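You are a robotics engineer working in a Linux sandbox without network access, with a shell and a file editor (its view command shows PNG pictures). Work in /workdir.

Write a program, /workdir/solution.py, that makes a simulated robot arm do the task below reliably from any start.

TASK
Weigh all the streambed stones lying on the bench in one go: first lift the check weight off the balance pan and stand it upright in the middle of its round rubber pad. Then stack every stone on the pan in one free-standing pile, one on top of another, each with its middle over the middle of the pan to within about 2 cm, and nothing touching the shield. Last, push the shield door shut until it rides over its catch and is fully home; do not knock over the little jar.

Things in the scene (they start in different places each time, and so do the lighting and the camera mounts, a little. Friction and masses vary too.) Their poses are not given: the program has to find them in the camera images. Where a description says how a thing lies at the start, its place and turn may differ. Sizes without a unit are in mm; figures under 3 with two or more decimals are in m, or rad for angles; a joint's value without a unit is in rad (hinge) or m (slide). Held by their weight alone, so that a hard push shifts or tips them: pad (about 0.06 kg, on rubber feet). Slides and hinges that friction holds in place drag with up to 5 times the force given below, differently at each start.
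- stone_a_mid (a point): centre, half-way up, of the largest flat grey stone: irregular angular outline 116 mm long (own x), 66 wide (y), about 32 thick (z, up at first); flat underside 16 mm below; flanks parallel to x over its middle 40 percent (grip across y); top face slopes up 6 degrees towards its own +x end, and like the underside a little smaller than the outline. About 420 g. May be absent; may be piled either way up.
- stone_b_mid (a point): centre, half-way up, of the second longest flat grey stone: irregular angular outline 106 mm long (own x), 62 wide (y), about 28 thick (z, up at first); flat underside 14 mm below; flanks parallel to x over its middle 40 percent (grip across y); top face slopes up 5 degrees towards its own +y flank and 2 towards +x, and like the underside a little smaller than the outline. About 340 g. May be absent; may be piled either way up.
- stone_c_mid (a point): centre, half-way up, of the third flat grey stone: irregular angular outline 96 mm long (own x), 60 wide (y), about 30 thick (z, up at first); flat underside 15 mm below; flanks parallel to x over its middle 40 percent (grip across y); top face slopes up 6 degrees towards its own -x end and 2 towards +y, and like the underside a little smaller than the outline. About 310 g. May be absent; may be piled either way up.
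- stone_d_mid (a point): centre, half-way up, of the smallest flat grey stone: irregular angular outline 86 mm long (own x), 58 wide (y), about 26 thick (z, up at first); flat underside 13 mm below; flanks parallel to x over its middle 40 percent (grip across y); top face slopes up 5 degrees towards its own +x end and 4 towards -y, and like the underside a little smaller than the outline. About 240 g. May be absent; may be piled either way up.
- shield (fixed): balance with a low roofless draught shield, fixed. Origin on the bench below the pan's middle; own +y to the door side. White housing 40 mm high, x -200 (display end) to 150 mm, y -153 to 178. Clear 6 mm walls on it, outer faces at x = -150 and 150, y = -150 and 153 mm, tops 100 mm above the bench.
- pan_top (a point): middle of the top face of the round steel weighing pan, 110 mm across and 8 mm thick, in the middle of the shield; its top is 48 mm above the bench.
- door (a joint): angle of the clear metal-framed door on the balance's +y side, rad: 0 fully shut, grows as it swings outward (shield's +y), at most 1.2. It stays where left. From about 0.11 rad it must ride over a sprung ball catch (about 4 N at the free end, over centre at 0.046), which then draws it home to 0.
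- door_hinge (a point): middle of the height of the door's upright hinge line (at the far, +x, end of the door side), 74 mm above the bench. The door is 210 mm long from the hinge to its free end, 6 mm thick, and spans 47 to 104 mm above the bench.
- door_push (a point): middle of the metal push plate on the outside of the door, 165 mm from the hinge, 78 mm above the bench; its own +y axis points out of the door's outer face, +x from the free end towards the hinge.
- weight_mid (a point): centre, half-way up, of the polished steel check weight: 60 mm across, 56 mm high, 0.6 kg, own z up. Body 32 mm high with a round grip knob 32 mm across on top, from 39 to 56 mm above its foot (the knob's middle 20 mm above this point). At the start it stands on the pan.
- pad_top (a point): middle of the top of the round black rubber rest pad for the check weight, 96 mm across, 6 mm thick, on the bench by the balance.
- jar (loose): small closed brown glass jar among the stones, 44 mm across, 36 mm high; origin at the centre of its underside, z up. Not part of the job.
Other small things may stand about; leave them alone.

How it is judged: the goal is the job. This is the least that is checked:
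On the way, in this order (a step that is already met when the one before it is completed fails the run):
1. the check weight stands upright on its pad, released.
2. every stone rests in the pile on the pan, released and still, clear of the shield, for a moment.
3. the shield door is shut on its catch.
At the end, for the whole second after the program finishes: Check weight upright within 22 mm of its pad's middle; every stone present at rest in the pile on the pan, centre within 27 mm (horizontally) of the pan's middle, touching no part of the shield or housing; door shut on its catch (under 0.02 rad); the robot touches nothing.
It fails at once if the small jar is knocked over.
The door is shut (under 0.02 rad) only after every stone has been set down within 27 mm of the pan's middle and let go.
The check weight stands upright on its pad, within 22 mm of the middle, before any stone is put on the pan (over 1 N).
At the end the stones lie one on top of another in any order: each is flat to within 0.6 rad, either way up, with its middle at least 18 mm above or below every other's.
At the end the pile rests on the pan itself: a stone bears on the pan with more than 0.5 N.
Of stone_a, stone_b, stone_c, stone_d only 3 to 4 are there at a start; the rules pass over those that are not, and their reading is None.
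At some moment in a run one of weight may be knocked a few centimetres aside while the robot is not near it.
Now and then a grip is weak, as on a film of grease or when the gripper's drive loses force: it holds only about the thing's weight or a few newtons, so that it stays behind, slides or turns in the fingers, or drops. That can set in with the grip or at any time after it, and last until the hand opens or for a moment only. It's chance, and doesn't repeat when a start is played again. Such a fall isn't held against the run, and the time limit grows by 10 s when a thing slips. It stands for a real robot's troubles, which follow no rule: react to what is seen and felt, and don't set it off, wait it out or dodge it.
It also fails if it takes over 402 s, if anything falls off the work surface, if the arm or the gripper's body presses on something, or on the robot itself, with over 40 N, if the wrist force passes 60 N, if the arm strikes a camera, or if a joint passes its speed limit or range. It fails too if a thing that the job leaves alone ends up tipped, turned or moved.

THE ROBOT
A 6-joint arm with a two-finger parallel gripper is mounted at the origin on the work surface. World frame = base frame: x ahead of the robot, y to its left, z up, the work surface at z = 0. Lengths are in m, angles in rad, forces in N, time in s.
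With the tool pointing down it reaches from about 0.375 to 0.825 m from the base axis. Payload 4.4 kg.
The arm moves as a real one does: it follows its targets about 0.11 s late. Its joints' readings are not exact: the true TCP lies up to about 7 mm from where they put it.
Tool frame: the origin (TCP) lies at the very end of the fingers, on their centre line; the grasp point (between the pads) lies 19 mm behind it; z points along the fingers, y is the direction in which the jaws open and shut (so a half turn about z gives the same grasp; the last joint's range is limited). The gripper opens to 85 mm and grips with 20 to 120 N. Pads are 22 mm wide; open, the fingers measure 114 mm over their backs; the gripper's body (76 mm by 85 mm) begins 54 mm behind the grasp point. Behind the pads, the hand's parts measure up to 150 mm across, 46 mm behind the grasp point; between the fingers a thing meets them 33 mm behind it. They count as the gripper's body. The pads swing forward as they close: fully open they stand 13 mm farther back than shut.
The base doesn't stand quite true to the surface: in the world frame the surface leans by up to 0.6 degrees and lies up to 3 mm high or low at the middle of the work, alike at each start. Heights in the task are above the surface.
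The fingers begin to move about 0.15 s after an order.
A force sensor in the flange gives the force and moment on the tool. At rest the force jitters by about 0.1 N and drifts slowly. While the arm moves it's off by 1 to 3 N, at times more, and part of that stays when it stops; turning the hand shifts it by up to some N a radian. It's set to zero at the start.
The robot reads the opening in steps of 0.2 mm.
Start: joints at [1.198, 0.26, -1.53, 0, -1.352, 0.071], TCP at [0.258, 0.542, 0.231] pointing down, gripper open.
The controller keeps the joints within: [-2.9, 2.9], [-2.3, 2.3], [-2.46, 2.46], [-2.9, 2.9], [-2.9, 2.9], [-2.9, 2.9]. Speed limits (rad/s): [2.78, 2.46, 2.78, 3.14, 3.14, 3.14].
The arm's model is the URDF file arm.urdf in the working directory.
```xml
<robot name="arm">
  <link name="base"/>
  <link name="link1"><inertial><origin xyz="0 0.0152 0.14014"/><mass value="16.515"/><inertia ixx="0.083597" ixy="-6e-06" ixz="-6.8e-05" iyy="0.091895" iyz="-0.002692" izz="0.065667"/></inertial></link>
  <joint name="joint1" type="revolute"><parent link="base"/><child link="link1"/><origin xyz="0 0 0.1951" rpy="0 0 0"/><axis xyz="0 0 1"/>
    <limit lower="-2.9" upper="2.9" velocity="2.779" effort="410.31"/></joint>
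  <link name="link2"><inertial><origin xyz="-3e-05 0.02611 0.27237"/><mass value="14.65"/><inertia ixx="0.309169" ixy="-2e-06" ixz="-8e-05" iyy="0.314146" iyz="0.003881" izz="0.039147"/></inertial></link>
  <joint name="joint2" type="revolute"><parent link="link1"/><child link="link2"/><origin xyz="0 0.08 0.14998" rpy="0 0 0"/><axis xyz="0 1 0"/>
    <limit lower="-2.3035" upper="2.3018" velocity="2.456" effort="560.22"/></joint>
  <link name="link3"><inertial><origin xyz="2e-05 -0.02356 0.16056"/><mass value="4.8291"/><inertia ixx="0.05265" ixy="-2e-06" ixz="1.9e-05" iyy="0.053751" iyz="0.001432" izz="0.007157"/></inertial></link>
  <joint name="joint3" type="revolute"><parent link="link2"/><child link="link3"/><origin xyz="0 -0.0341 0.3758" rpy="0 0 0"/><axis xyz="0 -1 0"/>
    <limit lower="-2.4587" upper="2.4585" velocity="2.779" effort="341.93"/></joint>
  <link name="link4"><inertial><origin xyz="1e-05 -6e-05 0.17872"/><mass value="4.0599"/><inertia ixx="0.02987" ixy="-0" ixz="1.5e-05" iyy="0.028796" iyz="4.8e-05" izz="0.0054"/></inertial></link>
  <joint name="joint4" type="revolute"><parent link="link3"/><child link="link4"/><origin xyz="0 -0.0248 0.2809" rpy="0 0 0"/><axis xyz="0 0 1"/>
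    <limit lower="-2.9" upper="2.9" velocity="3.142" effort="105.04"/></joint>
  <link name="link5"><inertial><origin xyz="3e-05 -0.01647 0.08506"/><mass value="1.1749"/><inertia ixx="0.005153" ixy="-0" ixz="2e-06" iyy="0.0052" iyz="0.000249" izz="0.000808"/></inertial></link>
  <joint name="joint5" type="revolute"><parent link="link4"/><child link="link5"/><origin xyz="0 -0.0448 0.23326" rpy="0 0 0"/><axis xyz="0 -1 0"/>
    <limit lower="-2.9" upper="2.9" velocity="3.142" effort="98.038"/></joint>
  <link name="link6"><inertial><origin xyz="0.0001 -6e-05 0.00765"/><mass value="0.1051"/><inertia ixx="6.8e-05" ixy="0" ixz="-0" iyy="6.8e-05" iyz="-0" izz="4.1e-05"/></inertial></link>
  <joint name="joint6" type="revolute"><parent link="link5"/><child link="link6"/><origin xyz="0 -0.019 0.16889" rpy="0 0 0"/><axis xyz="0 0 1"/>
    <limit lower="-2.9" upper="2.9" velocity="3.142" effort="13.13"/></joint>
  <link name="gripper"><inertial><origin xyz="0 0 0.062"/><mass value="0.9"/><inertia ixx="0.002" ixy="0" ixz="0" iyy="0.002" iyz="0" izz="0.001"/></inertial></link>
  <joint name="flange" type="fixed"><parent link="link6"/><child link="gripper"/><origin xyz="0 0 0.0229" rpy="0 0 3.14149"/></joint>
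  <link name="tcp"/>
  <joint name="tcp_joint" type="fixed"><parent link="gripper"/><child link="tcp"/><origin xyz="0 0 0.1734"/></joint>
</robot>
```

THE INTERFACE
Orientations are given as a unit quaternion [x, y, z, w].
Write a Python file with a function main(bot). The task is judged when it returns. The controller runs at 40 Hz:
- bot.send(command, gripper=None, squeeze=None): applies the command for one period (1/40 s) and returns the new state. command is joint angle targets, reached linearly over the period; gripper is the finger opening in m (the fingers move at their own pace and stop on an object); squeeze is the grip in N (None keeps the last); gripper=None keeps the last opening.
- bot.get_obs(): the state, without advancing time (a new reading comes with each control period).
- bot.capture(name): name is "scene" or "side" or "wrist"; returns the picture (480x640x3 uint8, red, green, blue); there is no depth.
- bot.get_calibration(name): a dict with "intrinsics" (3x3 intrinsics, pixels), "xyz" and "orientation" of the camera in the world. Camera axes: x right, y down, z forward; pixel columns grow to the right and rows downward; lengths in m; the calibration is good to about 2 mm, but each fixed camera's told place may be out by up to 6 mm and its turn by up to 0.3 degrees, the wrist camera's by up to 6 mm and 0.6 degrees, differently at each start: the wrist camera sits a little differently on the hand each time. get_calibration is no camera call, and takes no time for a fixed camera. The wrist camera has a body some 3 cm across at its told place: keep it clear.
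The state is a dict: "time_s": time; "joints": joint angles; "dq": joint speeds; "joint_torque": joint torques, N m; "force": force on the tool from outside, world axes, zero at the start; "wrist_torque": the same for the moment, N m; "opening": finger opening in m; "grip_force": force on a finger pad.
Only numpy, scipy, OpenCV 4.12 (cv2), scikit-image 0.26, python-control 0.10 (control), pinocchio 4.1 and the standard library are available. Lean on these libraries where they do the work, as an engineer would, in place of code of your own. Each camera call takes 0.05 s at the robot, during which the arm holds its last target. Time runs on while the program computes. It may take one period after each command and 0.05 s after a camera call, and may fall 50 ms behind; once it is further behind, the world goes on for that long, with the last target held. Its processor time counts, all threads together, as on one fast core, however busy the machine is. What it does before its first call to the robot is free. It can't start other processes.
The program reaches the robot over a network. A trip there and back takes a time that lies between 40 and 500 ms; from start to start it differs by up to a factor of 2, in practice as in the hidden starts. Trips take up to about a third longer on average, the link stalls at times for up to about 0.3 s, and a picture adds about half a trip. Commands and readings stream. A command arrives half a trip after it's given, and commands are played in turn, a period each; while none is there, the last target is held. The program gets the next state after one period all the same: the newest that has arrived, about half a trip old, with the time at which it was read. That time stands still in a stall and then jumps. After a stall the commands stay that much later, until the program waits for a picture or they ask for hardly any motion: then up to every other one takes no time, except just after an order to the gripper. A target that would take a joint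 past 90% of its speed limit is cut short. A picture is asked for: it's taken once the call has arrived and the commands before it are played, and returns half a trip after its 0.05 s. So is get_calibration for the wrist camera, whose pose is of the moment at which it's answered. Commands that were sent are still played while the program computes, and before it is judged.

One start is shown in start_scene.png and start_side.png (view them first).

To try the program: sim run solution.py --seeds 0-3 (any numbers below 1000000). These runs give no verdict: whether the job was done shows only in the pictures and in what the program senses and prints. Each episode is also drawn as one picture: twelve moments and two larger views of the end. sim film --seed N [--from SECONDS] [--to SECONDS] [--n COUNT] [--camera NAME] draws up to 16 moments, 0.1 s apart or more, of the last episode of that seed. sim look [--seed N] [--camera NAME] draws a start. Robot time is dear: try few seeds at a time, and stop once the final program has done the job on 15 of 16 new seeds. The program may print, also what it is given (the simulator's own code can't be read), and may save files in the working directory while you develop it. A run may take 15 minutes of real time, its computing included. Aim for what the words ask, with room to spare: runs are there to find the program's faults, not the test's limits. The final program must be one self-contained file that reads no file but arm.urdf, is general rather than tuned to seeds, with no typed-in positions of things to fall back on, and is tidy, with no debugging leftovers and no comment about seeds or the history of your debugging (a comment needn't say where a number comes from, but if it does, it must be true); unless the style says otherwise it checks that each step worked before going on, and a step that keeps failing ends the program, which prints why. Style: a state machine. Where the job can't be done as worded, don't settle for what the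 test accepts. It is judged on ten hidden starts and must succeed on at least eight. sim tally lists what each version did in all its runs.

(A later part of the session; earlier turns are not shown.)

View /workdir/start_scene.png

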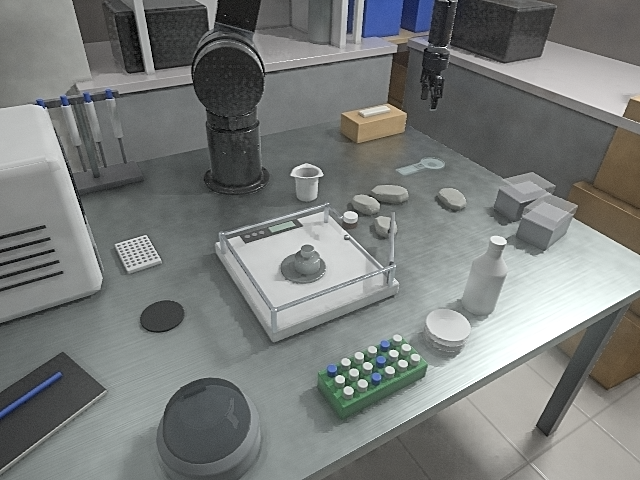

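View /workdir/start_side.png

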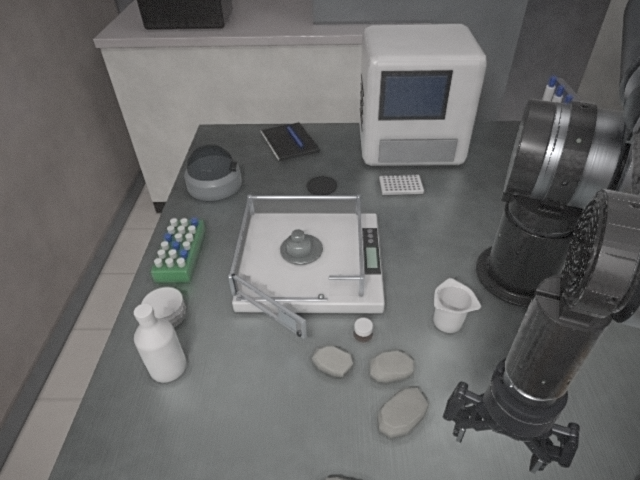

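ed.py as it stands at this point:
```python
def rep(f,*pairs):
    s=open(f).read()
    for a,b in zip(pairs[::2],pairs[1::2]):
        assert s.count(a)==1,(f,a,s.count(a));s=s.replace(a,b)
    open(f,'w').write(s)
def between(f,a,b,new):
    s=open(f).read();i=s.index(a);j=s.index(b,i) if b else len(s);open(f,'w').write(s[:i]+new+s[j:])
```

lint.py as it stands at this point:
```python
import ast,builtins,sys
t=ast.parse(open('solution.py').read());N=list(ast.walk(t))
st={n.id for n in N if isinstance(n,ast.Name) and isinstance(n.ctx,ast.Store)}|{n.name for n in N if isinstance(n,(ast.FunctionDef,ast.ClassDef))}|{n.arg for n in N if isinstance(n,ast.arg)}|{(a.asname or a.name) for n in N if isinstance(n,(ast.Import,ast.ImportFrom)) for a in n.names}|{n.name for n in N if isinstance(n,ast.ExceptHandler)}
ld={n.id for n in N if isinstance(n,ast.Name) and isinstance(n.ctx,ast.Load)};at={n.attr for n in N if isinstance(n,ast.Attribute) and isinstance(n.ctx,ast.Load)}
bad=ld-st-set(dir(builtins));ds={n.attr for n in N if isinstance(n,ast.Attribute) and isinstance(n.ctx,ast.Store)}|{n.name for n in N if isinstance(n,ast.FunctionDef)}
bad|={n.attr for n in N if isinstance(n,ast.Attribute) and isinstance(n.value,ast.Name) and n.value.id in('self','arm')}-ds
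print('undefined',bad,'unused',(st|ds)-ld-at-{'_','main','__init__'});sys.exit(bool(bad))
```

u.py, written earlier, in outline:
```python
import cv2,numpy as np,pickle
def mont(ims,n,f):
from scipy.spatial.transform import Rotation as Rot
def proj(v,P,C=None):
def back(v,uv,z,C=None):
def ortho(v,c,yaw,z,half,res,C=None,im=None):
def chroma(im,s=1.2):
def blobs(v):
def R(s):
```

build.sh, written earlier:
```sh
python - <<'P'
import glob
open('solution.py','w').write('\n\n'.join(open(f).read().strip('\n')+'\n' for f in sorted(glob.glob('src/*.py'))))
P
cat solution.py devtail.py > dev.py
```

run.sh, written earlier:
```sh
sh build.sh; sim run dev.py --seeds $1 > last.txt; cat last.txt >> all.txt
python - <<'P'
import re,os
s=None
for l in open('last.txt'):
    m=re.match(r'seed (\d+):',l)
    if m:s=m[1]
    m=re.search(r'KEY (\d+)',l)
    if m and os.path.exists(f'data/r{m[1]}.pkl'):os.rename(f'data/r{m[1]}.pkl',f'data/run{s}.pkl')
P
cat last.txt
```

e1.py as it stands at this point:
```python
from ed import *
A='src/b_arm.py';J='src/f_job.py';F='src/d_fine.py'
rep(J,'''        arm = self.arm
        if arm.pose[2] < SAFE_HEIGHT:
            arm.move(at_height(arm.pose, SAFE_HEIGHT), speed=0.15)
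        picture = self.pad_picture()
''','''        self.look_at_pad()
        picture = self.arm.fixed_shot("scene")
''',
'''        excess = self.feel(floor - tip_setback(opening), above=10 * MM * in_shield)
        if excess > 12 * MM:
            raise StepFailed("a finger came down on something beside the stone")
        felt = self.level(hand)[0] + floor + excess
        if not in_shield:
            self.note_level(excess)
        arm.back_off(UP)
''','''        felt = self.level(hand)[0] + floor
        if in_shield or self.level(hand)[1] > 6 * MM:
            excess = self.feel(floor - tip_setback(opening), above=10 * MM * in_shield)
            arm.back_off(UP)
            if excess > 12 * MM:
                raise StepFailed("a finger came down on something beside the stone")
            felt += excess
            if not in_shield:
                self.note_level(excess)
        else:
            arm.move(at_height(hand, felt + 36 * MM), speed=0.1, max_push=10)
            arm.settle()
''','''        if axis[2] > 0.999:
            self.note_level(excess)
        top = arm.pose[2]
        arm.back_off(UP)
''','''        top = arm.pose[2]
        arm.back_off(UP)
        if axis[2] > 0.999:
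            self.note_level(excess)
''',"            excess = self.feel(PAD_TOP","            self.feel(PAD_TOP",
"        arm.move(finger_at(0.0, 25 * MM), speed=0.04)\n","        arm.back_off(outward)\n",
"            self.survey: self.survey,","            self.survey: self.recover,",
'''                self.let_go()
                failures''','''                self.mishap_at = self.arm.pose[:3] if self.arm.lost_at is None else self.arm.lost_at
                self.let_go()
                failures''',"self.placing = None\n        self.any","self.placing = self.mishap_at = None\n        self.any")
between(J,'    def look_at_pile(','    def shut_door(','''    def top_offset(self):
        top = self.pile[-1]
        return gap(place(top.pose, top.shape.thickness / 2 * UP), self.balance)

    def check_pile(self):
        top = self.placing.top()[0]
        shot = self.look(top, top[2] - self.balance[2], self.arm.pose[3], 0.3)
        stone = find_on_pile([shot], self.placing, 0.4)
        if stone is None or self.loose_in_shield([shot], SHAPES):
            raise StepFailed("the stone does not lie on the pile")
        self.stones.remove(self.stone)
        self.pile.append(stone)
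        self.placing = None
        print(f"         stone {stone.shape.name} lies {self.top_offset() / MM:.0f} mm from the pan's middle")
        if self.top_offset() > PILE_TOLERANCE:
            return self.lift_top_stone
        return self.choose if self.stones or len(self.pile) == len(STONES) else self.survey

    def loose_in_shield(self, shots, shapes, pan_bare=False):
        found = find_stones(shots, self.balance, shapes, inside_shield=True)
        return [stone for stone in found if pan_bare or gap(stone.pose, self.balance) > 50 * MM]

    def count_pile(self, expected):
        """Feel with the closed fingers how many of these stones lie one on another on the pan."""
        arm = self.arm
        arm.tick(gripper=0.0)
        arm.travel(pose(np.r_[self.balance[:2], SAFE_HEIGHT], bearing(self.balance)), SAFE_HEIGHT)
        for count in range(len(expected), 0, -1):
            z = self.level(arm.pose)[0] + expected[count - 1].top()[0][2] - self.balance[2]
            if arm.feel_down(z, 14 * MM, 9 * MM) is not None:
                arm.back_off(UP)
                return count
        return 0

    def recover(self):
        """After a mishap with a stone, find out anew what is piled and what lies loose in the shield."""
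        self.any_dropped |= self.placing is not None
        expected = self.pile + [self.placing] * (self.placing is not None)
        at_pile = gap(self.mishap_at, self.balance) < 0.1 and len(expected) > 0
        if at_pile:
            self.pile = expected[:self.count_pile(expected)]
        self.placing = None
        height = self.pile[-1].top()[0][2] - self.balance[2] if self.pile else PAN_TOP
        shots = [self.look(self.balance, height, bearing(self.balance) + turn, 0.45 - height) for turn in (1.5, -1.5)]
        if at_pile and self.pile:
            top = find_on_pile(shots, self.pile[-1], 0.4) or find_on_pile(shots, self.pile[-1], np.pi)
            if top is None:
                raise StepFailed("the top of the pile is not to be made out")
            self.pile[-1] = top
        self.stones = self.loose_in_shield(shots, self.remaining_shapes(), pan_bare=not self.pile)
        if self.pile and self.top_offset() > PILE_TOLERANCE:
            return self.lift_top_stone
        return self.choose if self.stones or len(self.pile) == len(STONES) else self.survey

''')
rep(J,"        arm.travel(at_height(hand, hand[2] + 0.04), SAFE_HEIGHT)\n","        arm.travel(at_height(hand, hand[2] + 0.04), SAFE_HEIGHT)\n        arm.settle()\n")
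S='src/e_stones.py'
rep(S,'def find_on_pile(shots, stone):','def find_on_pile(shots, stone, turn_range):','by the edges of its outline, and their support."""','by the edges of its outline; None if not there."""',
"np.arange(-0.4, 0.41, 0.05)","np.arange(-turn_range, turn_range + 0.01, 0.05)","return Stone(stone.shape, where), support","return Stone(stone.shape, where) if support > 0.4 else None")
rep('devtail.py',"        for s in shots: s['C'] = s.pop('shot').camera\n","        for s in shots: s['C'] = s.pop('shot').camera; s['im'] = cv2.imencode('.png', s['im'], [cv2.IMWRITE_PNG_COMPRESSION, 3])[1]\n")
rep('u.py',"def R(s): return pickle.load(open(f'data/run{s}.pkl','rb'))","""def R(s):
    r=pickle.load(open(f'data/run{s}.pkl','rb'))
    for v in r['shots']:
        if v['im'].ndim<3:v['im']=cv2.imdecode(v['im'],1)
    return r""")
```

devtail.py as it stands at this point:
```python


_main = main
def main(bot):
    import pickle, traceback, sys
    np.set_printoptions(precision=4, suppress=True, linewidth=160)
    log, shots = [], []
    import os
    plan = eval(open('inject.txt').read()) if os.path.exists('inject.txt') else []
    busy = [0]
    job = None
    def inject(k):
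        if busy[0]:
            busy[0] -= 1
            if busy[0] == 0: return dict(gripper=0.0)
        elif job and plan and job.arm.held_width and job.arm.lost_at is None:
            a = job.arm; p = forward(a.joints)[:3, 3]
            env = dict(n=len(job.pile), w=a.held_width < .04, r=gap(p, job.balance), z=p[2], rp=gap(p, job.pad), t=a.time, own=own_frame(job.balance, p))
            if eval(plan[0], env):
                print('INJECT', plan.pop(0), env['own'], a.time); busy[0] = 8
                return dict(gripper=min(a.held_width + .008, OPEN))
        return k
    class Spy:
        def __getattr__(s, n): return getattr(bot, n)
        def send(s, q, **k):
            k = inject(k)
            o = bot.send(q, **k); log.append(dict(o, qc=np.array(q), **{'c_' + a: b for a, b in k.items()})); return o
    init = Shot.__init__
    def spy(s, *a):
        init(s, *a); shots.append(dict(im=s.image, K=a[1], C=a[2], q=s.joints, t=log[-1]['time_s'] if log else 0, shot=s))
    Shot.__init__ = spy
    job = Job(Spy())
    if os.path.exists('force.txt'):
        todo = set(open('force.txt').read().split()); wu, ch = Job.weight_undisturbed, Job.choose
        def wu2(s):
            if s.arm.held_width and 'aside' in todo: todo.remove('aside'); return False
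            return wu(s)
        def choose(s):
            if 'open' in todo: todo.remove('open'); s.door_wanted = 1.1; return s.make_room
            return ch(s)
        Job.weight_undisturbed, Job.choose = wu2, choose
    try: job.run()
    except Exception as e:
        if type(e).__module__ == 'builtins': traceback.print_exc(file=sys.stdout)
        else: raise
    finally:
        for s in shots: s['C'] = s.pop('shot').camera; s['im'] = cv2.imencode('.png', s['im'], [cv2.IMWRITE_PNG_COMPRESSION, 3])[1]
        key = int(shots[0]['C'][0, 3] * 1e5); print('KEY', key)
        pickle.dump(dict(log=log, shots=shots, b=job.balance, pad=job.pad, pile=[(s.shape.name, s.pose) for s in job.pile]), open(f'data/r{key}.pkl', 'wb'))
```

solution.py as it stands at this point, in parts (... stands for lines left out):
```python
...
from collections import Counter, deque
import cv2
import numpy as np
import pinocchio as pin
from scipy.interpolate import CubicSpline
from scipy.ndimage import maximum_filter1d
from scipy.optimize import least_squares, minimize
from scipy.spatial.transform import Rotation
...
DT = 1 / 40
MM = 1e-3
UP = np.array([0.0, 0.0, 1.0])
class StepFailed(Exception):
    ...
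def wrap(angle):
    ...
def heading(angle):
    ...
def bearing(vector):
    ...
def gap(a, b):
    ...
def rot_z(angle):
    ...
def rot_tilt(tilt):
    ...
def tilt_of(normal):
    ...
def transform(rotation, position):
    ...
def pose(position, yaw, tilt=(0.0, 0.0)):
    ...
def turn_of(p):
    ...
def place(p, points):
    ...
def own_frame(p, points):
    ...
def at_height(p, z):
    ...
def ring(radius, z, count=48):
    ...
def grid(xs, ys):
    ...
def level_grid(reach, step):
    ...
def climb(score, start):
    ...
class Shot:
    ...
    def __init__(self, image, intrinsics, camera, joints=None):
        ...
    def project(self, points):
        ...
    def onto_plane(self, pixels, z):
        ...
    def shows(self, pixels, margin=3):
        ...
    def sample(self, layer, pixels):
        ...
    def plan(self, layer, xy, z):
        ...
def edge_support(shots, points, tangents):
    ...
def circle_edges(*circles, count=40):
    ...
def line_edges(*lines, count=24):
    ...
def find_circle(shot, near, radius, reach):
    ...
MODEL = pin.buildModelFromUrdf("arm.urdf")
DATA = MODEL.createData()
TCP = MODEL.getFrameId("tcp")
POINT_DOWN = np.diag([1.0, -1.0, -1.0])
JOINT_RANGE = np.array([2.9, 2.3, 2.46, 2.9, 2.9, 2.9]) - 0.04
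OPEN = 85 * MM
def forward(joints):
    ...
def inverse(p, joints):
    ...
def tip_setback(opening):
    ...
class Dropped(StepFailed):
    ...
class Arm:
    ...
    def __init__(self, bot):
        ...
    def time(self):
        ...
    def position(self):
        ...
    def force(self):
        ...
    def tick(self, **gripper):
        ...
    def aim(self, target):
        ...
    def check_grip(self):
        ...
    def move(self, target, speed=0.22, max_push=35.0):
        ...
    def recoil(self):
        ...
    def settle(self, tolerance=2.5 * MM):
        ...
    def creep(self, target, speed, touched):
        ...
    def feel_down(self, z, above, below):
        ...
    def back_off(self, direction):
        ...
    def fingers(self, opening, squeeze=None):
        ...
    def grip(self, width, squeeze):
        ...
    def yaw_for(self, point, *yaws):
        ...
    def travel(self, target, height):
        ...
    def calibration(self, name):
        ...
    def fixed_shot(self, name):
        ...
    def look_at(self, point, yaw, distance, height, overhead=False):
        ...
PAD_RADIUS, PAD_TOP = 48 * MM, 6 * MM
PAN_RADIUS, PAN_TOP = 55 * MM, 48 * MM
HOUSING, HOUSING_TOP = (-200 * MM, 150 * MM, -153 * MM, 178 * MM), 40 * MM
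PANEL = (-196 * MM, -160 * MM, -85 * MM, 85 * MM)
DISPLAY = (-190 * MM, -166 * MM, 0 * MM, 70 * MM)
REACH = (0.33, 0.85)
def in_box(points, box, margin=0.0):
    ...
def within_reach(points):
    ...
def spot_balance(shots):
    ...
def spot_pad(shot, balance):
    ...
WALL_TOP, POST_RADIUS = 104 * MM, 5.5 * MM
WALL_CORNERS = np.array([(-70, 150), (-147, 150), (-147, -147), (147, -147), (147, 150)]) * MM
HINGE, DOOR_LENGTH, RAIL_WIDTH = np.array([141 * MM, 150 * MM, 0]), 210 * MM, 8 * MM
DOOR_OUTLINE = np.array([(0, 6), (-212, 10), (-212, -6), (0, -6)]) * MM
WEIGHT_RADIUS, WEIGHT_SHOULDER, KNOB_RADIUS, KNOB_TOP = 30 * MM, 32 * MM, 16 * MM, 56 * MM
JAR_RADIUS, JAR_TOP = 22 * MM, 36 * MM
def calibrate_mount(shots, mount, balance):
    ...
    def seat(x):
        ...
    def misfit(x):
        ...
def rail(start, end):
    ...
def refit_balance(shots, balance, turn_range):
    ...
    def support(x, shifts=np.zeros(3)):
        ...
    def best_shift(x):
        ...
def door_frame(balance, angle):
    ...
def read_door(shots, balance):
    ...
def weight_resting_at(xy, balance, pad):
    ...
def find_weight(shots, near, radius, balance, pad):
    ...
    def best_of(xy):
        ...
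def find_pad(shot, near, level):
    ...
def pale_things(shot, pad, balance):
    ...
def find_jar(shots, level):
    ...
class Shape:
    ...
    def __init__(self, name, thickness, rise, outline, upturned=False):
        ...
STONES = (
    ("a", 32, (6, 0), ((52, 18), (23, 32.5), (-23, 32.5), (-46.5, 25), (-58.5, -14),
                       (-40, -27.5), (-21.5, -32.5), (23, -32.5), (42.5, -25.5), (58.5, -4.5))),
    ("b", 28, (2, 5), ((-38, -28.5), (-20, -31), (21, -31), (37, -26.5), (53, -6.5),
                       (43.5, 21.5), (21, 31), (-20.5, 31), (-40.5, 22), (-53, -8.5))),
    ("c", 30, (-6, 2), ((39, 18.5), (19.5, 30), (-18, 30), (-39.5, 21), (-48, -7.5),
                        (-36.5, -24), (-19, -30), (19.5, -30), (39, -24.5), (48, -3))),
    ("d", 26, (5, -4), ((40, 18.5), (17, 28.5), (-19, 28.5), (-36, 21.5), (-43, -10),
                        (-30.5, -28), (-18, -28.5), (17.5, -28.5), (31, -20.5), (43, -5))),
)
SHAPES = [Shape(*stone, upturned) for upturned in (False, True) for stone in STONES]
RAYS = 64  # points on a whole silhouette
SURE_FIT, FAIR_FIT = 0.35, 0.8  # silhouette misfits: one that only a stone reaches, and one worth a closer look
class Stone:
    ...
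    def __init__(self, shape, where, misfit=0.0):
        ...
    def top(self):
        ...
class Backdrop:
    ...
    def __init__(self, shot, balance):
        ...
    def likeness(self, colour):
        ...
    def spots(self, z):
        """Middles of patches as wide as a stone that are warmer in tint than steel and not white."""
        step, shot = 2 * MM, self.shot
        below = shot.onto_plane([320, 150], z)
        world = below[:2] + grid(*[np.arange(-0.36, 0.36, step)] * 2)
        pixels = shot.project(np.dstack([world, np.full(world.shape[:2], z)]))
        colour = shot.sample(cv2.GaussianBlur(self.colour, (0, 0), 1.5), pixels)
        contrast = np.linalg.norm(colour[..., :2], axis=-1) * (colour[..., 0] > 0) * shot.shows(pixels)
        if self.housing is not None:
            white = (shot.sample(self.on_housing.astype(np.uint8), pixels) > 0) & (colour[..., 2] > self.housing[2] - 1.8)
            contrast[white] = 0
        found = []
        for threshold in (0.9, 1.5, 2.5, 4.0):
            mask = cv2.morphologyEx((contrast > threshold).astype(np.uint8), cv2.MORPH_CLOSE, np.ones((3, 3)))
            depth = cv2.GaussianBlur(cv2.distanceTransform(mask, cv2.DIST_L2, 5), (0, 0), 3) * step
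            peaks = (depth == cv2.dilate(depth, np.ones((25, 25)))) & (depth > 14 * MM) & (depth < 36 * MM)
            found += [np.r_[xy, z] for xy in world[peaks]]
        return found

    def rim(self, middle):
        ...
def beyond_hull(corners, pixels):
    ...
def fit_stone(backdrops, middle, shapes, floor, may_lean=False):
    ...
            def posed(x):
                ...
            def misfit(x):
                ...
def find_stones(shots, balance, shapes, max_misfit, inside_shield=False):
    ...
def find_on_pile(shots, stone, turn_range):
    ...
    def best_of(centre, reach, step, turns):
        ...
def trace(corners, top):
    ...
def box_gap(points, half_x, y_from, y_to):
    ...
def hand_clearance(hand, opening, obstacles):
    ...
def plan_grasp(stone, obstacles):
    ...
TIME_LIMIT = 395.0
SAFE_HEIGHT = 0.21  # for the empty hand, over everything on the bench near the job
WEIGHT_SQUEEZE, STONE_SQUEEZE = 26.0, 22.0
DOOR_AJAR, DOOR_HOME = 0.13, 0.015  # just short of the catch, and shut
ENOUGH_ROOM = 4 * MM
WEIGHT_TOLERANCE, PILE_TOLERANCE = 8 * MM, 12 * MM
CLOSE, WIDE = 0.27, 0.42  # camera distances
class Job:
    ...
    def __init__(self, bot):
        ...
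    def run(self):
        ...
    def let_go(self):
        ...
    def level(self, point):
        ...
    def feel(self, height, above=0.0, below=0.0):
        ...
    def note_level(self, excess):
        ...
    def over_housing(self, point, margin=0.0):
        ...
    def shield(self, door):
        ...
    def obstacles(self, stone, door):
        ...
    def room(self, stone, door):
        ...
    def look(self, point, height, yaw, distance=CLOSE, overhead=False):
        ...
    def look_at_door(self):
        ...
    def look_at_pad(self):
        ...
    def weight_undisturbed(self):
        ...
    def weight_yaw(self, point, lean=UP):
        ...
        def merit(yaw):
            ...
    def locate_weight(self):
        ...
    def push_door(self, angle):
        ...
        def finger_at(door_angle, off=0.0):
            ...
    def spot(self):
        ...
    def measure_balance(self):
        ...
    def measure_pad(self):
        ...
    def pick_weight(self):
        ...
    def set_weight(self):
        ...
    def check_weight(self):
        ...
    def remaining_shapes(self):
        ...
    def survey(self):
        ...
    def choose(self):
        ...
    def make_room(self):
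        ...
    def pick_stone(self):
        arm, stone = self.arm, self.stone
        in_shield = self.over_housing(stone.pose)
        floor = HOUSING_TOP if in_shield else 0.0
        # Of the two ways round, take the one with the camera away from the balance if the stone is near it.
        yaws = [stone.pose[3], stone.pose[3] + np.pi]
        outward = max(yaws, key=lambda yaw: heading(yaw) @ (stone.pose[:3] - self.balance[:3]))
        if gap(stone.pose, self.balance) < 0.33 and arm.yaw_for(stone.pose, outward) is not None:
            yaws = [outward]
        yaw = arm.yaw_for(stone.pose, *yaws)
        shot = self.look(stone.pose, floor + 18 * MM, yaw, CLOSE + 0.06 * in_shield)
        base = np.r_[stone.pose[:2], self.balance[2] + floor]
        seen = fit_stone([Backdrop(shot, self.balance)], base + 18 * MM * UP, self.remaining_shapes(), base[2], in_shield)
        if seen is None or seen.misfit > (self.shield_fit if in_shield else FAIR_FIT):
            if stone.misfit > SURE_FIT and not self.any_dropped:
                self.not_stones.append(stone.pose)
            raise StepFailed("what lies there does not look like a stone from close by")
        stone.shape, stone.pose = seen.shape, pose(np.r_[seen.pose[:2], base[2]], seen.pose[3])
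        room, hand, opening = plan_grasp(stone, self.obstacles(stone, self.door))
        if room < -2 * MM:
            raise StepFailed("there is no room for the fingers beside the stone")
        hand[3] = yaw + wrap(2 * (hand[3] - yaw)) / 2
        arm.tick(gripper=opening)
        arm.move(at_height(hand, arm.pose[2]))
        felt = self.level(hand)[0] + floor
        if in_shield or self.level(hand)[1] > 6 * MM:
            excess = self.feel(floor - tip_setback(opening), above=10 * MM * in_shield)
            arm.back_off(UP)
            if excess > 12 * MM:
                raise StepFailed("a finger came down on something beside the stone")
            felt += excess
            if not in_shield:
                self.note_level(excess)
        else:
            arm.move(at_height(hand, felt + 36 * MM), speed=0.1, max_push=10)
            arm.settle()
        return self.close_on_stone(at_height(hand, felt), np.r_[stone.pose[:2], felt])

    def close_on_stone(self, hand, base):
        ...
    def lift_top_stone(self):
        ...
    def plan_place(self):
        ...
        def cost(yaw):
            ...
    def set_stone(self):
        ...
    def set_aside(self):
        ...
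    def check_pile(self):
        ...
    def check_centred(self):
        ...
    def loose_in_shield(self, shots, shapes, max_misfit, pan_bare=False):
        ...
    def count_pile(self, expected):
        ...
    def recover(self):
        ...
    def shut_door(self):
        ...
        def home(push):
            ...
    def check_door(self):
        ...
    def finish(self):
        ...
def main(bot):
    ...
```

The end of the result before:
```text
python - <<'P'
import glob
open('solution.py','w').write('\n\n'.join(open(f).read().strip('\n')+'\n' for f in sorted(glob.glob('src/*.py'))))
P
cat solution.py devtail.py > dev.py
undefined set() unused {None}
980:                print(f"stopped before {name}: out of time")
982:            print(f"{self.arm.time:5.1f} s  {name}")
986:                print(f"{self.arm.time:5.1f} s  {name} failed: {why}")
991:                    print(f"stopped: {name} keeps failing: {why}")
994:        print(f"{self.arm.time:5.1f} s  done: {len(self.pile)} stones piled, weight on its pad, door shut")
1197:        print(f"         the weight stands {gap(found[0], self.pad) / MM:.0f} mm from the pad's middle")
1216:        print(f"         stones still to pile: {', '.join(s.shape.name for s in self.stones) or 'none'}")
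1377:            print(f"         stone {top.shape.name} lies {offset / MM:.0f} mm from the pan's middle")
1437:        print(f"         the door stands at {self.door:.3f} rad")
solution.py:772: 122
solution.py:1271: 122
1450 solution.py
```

```bash
cd /workdir && sed -n '772p;1271p' solution.py; python - <<'E'
from ed import *
rep('src/f_job.py','''        seen = fit_stone([Backdrop(shot, self.balance)], base + 18 * MM * UP, self.remaining_shapes(), base[2], in_shield)
''','''        backdrop = Backdrop(shot, self.balance)
        seen = fit_stone([backdrop], base + 18 * MM * UP, self.remaining_shapes(), base[2], in_shield)
''')
rep('src/e_stones.py','''            white = (shot.sample(self.on_housing.astype(np.uint8), pixels) > 0) & (colour[..., 2] > self.housing[2] - 1.8)
            contrast[white] = 0
''','''            on_housing = shot.sample(self.on_housing.astype(np.uint8), pixels) > 0
            contrast[on_housing & (colour[..., 2] > self.housing[2] - 1.8)] = 0
''')
E
sh build.sh; python lint.py; awk 'length>120' solution.py; sim run solution.py --seeds 100-103 | tee f1.txt | grep -v -E "s  (choose|check_|set_|pick_|spot|measure|survey|finish|shut)[a-z_]*$"
```

```text
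            white = (shot.sample(self.on_housing.astype(np.uint8), pixels) > 0) & (colour[..., 2] > self.housing[2] - 1.8)
        seen = fit_stone([Backdrop(shot, self.balance)], base + 18 * MM * UP, self.remaining_shapes(), base[2], in_shield)
undefined set() unused {None}
seed 100: ran (211.0 s, 3.33 s of it while the program computed)
  peaks (forces smoothed over 0.04 s; joint_speed as a share of its limit): {'wrist_N': 24.17, 'joint_speed': 0.68}
  printed:
             the weight stands 2 mm from the pad's middle
             stones still to pile: a, c, d, b
             stone a lies 7 mm from the pan's middle
             stone b lies 3 mm from the pan's middle
             stone c lies 0 mm from the pan's middle
             stone d lies 1 mm from the pan's middle
             the door stands at 0.002 rad
    209.5 s  done: 4 stones piled, weight on its pad, door shut
seed 101: ran (203.37 s, 3.45 s of it while the program computed)
  peaks (forces smoothed over 0.04 s; joint_speed as a share of its limit): {'wrist_N': 34.63, 'joint_speed': 0.68}
  printed:
             the weight stands 5 mm from the pad's middle
             stones still to pile: a, b, c
             stone a lies 1 mm from the pan's middle
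             stone b lies 2 mm from the pan's middle
             stone c lies 1 mm from the pan's middle
             stones still to pile: none
             the door stands at -0.002 rad
    201.8 s  done: 3 stones piled, weight on its pad, door shut
seed 102: ran (221.28 s, 3.8 s of it while the program computed)
  peaks (forces smoothed over 0.04 s; joint_speed as a share of its limit): {'wrist_N': 23.85, 'joint_speed': 0.68}
  printed:
             the weight stands 1 mm from the pad's middle
             stones still to pile: b, d, a, c
             stone a lies 3 mm from the pan's middle
    106.5 s  make_room
             stone b lies 2 mm from the pan's middle
             stone c lies 1 mm from the pan's middle
             stone d lies 1 mm from the pan's middle
             the door stands at -0.006 rad
    219.8 s  done: 4 stones piled, weight on its pad, door shut
seed 103: ran (229.02 s, 4.12 s of it while the program computed)
  peaks (forces smoothed over 0.04 s; joint_speed as a share of its limit): {'wrist_N': 27.03, 'joint_speed': 0.68}
  printed:
             the weight stands 20 mm from the pad's middle
     61.7 s  check_weight failed: the weight is off the middle of the pad
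             the weight stands 1 mm from the pad's middle
             stones still to pile: b, a, c
             stone a lies 4 mm from the pan's middle
    130.5 s  make_room
             stone b lies 2 mm from the pan's middle
             stone c lies 2 mm from the pan's middle
             stones still to pile: none
             the door stands at -0.008 rad
    227.6 s  done: 3 stones piled, weight on its pad, door shut
seed 100 drawn, picture: /workdir/pics/film_82_100.png
seed 101 drawn, picture: /workdir/pics/film_82_101.png
seed 102 drawn, picture: /workdir/pics/film_82_102.png
seed 103 drawn, picture: /workdir/pics/film_82_103.png
4 run
```

View /workdir/pics/film_82_101.png

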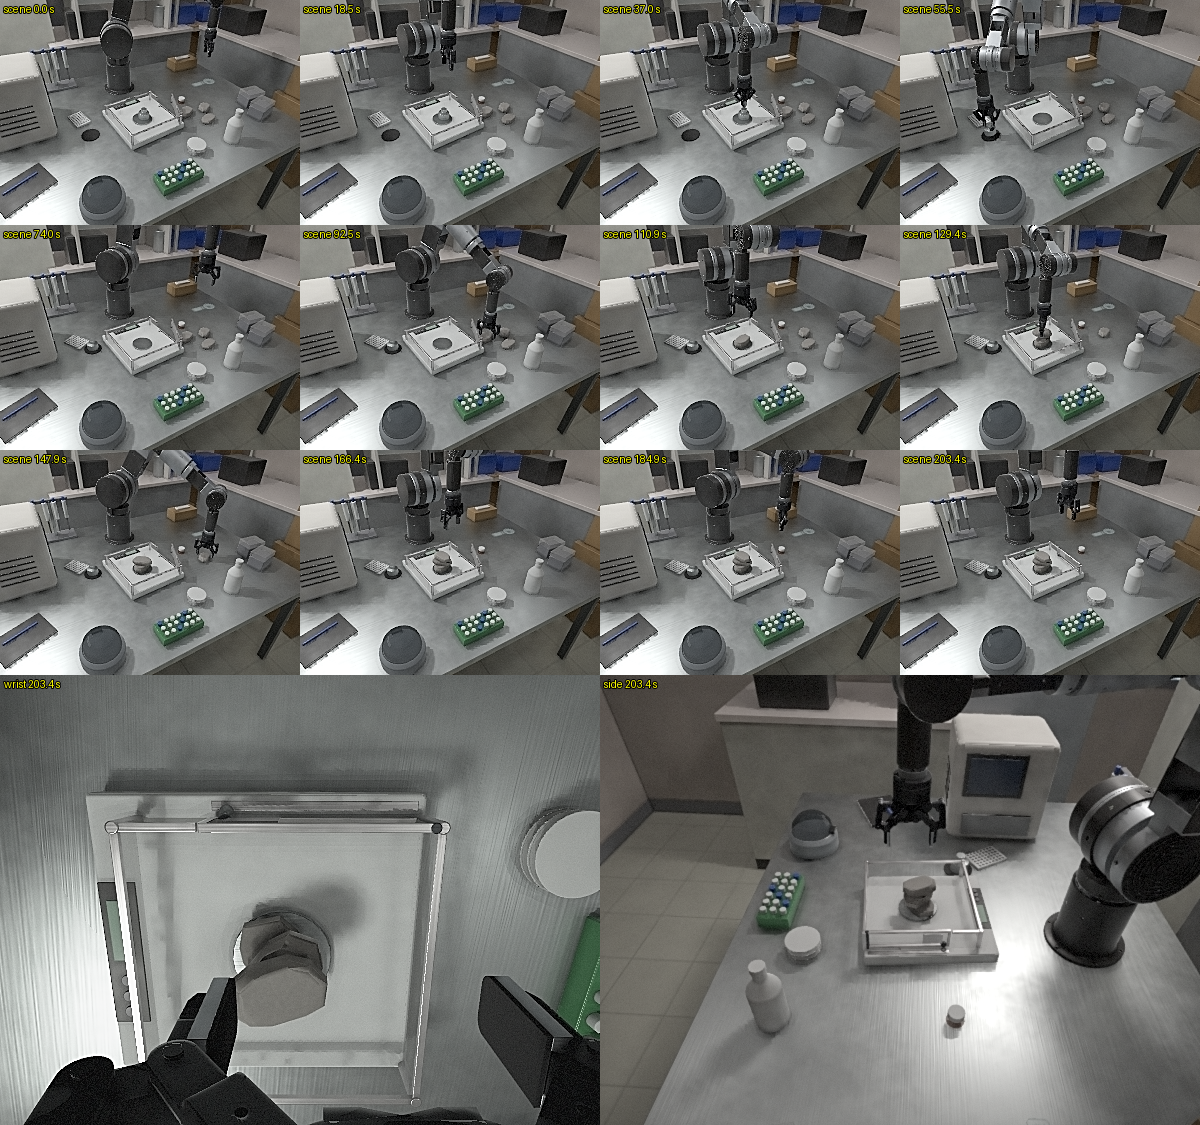

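```bash
cd /workdir && sed -n '/seed 101: ran/,/survey/p' f1.txt; sim film --seed 101 --from 58 --to 65.5 --n 16
```

```text
seed 101: ran (203.37 s, 3.45 s of it while the program computed)
  peaks (forces smoothed over 0.04 s; joint_speed as a share of its limit): {'wrist_N': 34.63, 'joint_speed': 0.68}
  printed:
      0.0 s  spot
      0.0 s  measure_balance
     24.3 s  measure_pad
     28.6 s  pick_weight
     47.0 s  set_weight
     60.8 s  check_weight
             the weight stands 5 mm from the pad's middle
     67.6 s  survey
picture: /workdir/pics/part_4_101.png
```

View /workdir/pics/part_4_101.png

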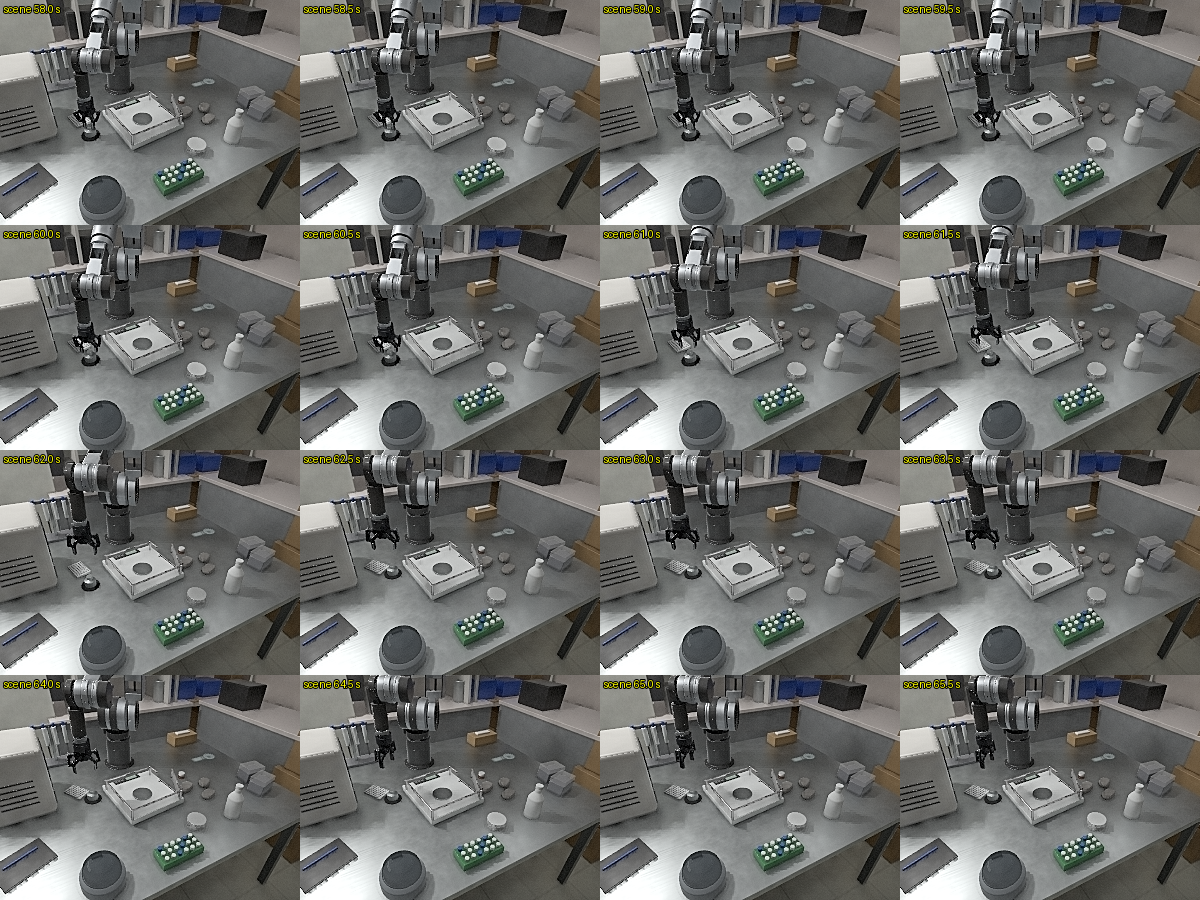

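```bash
cd /workdir && sim run solution.py --seeds 104-109 | tee f2.txt | grep -v -E "s  (choose|check_|set_|pick_|spot|measure|survey|finish|shut)[a-z_]*$"
```

```text
seed 104: ran (228.44 s, 3.92 s of it while the program computed)
  peaks (forces smoothed over 0.04 s; joint_speed as a share of its limit): {'wrist_N': 29.69, 'joint_speed': 0.69}
  printed:
             the weight stands 2 mm from the pad's middle
             stones still to pile: a, a, c, b
     83.7 s  pick_stone failed: what lies there does not look like a stone from close by
     84.8 s  recover
             stones still to pile: a, c, b
             stone a lies 1 mm from the pan's middle
             stone b lies 1 mm from the pan's middle
             stone c lies 1 mm from the pan's middle
             stones still to pile: none
             the door stands at -0.004 rad
    226.9 s  done: 3 stones piled, weight on its pad, door shut
seed 105: ran (151.07 s, 4.64 s of it while the program computed)
  peaks (forces smoothed over 0.04 s; joint_speed as a share of its limit): {'wrist_N': 24.68, 'joint_speed': 0.68}
  printed:
             the weight stands 8 mm from the pad's middle
             stones still to pile: d, b, a, c
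     82.3 s  survey failed: the jar is not to be seen
     82.9 s  recover
             stones still to pile: d, b, a, c
    104.2 s  survey failed: the jar is not to be seen
    105.0 s  recover
             stones still to pile: d, b, a, c
    126.7 s  survey failed: the jar is not to be seen
    127.2 s  recover
             stones still to pile: d, b, a, c
    148.8 s  survey failed: the jar is not to be seen
    stopped: survey keeps failing: the jar is not to be seen
seed 106: ran (220.22 s, 5.22 s of it while the program computed)
  peaks (forces smoothed over 0.04 s; joint_speed as a share of its limit): {'wrist_N': 29.98, 'joint_speed': 0.68}
  printed:
             the weight stands 1 mm from the pad's middle
             stones still to pile: a, d
             stone a lies 2 mm from the pan's middle
             stone d lies 0 mm from the pan's middle
             stones still to pile: none
    155.9 s  survey failed: only 2 of 3 stones are to be found
    156.4 s  recover
             stone d lies 0 mm from the pan's middle
             stones still to pile: none
    176.6 s  survey failed: only 2 of 3 stones are to be found
    177.1 s  recover
             stone d lies 0 mm from the pan's middle
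             stones still to pile: none
    197.2 s  survey failed: only 2 of 3 stones are to be found
    197.7 s  recover
             stone d lies 0 mm from the pan's middle
             stones still to pile: none
    218.2 s  survey failed: only 2 of 3 stones are to be found
    stopped: survey keeps failing: only 2 of 3 stones are to be found
seed 107: ran (194.63 s, 3.62 s of it while the program computed)
  peaks (forces smoothed over 0.04 s; joint_speed as a share of its limit): {'wrist_N': 20.52, 'joint_speed': 0.68}
  printed:
             the weight stands 1 mm from the pad's middle
             stones still to pile: b, d, a
             stone a lies 2 mm from the pan's middle
             stone b lies 3 mm from the pan's middle
             stone d lies 1 mm from the pan's middle
             stones still to pile: none
             the door stands at -0.004 rad
    193.1 s  done: 3 stones piled, weight on its pad, door shut
seed 108: ran (235.37 s, 3.84 s of it while the program computed)
  peaks (forces smoothed over 0.04 s; joint_speed as a share of its limit): {'wrist_N': 24.8, 'joint_speed': 0.68}
  printed:
             the weight stands 20 mm from the pad's middle
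     64.9 s  check_weight failed: the weight is off the middle of the pad
             the weight stands 1 mm from the pad's middle
             stones still to pile: b, a, d
             stone a lies 1 mm from the pan's middle
             stone b lies 2 mm from the pan's middle
             stone d lies 2 mm from the pan's middle
             stones still to pile: none
             the door stands at -0.004 rad
    233.9 s  done: 3 stones piled, weight on its pad, door shut
seed 109: ran (195.73 s, 4.09 s of it while the program computed)
  peaks (forces smoothed over 0.04 s; joint_speed as a share of its limit): {'wrist_N': 26.64, 'joint_speed': 0.68}
  printed:
             the weight stands 1 mm from the pad's middle
             stones still to pile: c, b, d
             stone b lies 2 mm from the pan's middle
    101.0 s  make_room
             stone c lies 2 mm from the pan's middle
             stone d lies 1 mm from the pan's middle
             stones still to pile: none
             the door stands at -0.006 rad
    194.2 s  done: 3 stones piled, weight on its pad, door shut
seed 104 drawn, picture: /workdir/pics/film_88_104.png
seed 105 drawn, picture: /workdir/pics/film_88_105.png
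seed 106 drawn, picture: /workdir/pics/film_88_106.png
seed 107 drawn, picture: /workdir/pics/film_88_107.png
seed 108 drawn, picture: /workdir/pics/film_88_108.png
seed 109 drawn, picture: /workdir/pics/film_88_109.png
6 run
```

```bash
cd /workdir && python - <<'E'
from ed import *
rep('devtail.py','''    try: job.run()
''','''    try:
        if os.path.exists('probe.txt'):
            job.spot(); job.measure_balance()
            try: job.survey()
            except StepFailed as e: print(e)
        else: job.run()
''')
E
touch probe.txt; sh run.sh 104-106,50-56 | grep -v -E "peaks|printed"; rm probe.txt; python -c "
from u import *
o=[]
for s in (104,105,106):
    S=R(s)['shots'][-5:];o+=[v['im'] for v in S[:4]]
mont(o,4,'m.png')"
```

View /workdir/m.png

```text
undefined set() unused {None}
seed 104: ran (35.77 s, 2.83 s of it while the program computed)
             stones still to pile: b, a, c, b
seed 105: ran (39.73 s, 2.92 s of it while the program computed)
             stones still to pile: d, b, a, c
    the jar is not to be seen
seed 106: ran (37.0 s, 2.92 s of it while the program computed)
             stones still to pile: a, d
seed 50: ran (37.91 s, 2.8 s of it while the program computed)
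             stones still to pile: d, c, a
seed 51: ran (35.63 s, 2.77 s of it while the program computed)
             stones still to pile: a, d, b, c
seed 52: ran (35.48 s, 2.73 s of it while the program computed)
             stones still to pile: b, c, d
seed 53: ran (34.62 s, 2.77 s of it while the program computed)
             stones still to pile: d, b, a, c
seed 54: ran (36.22 s, 2.82 s of it while the program computed)
             stones still to pile: a, c, b, d
seed 55: ran (35.46 s, 2.65 s of it while the program computed)
             stones still to pile: b, d, c
seed 56: ran (34.66 s, 2.73 s of it while the program computed)
             stones still to pile: b, d, c
    the jar is not to be seen
10 run
```

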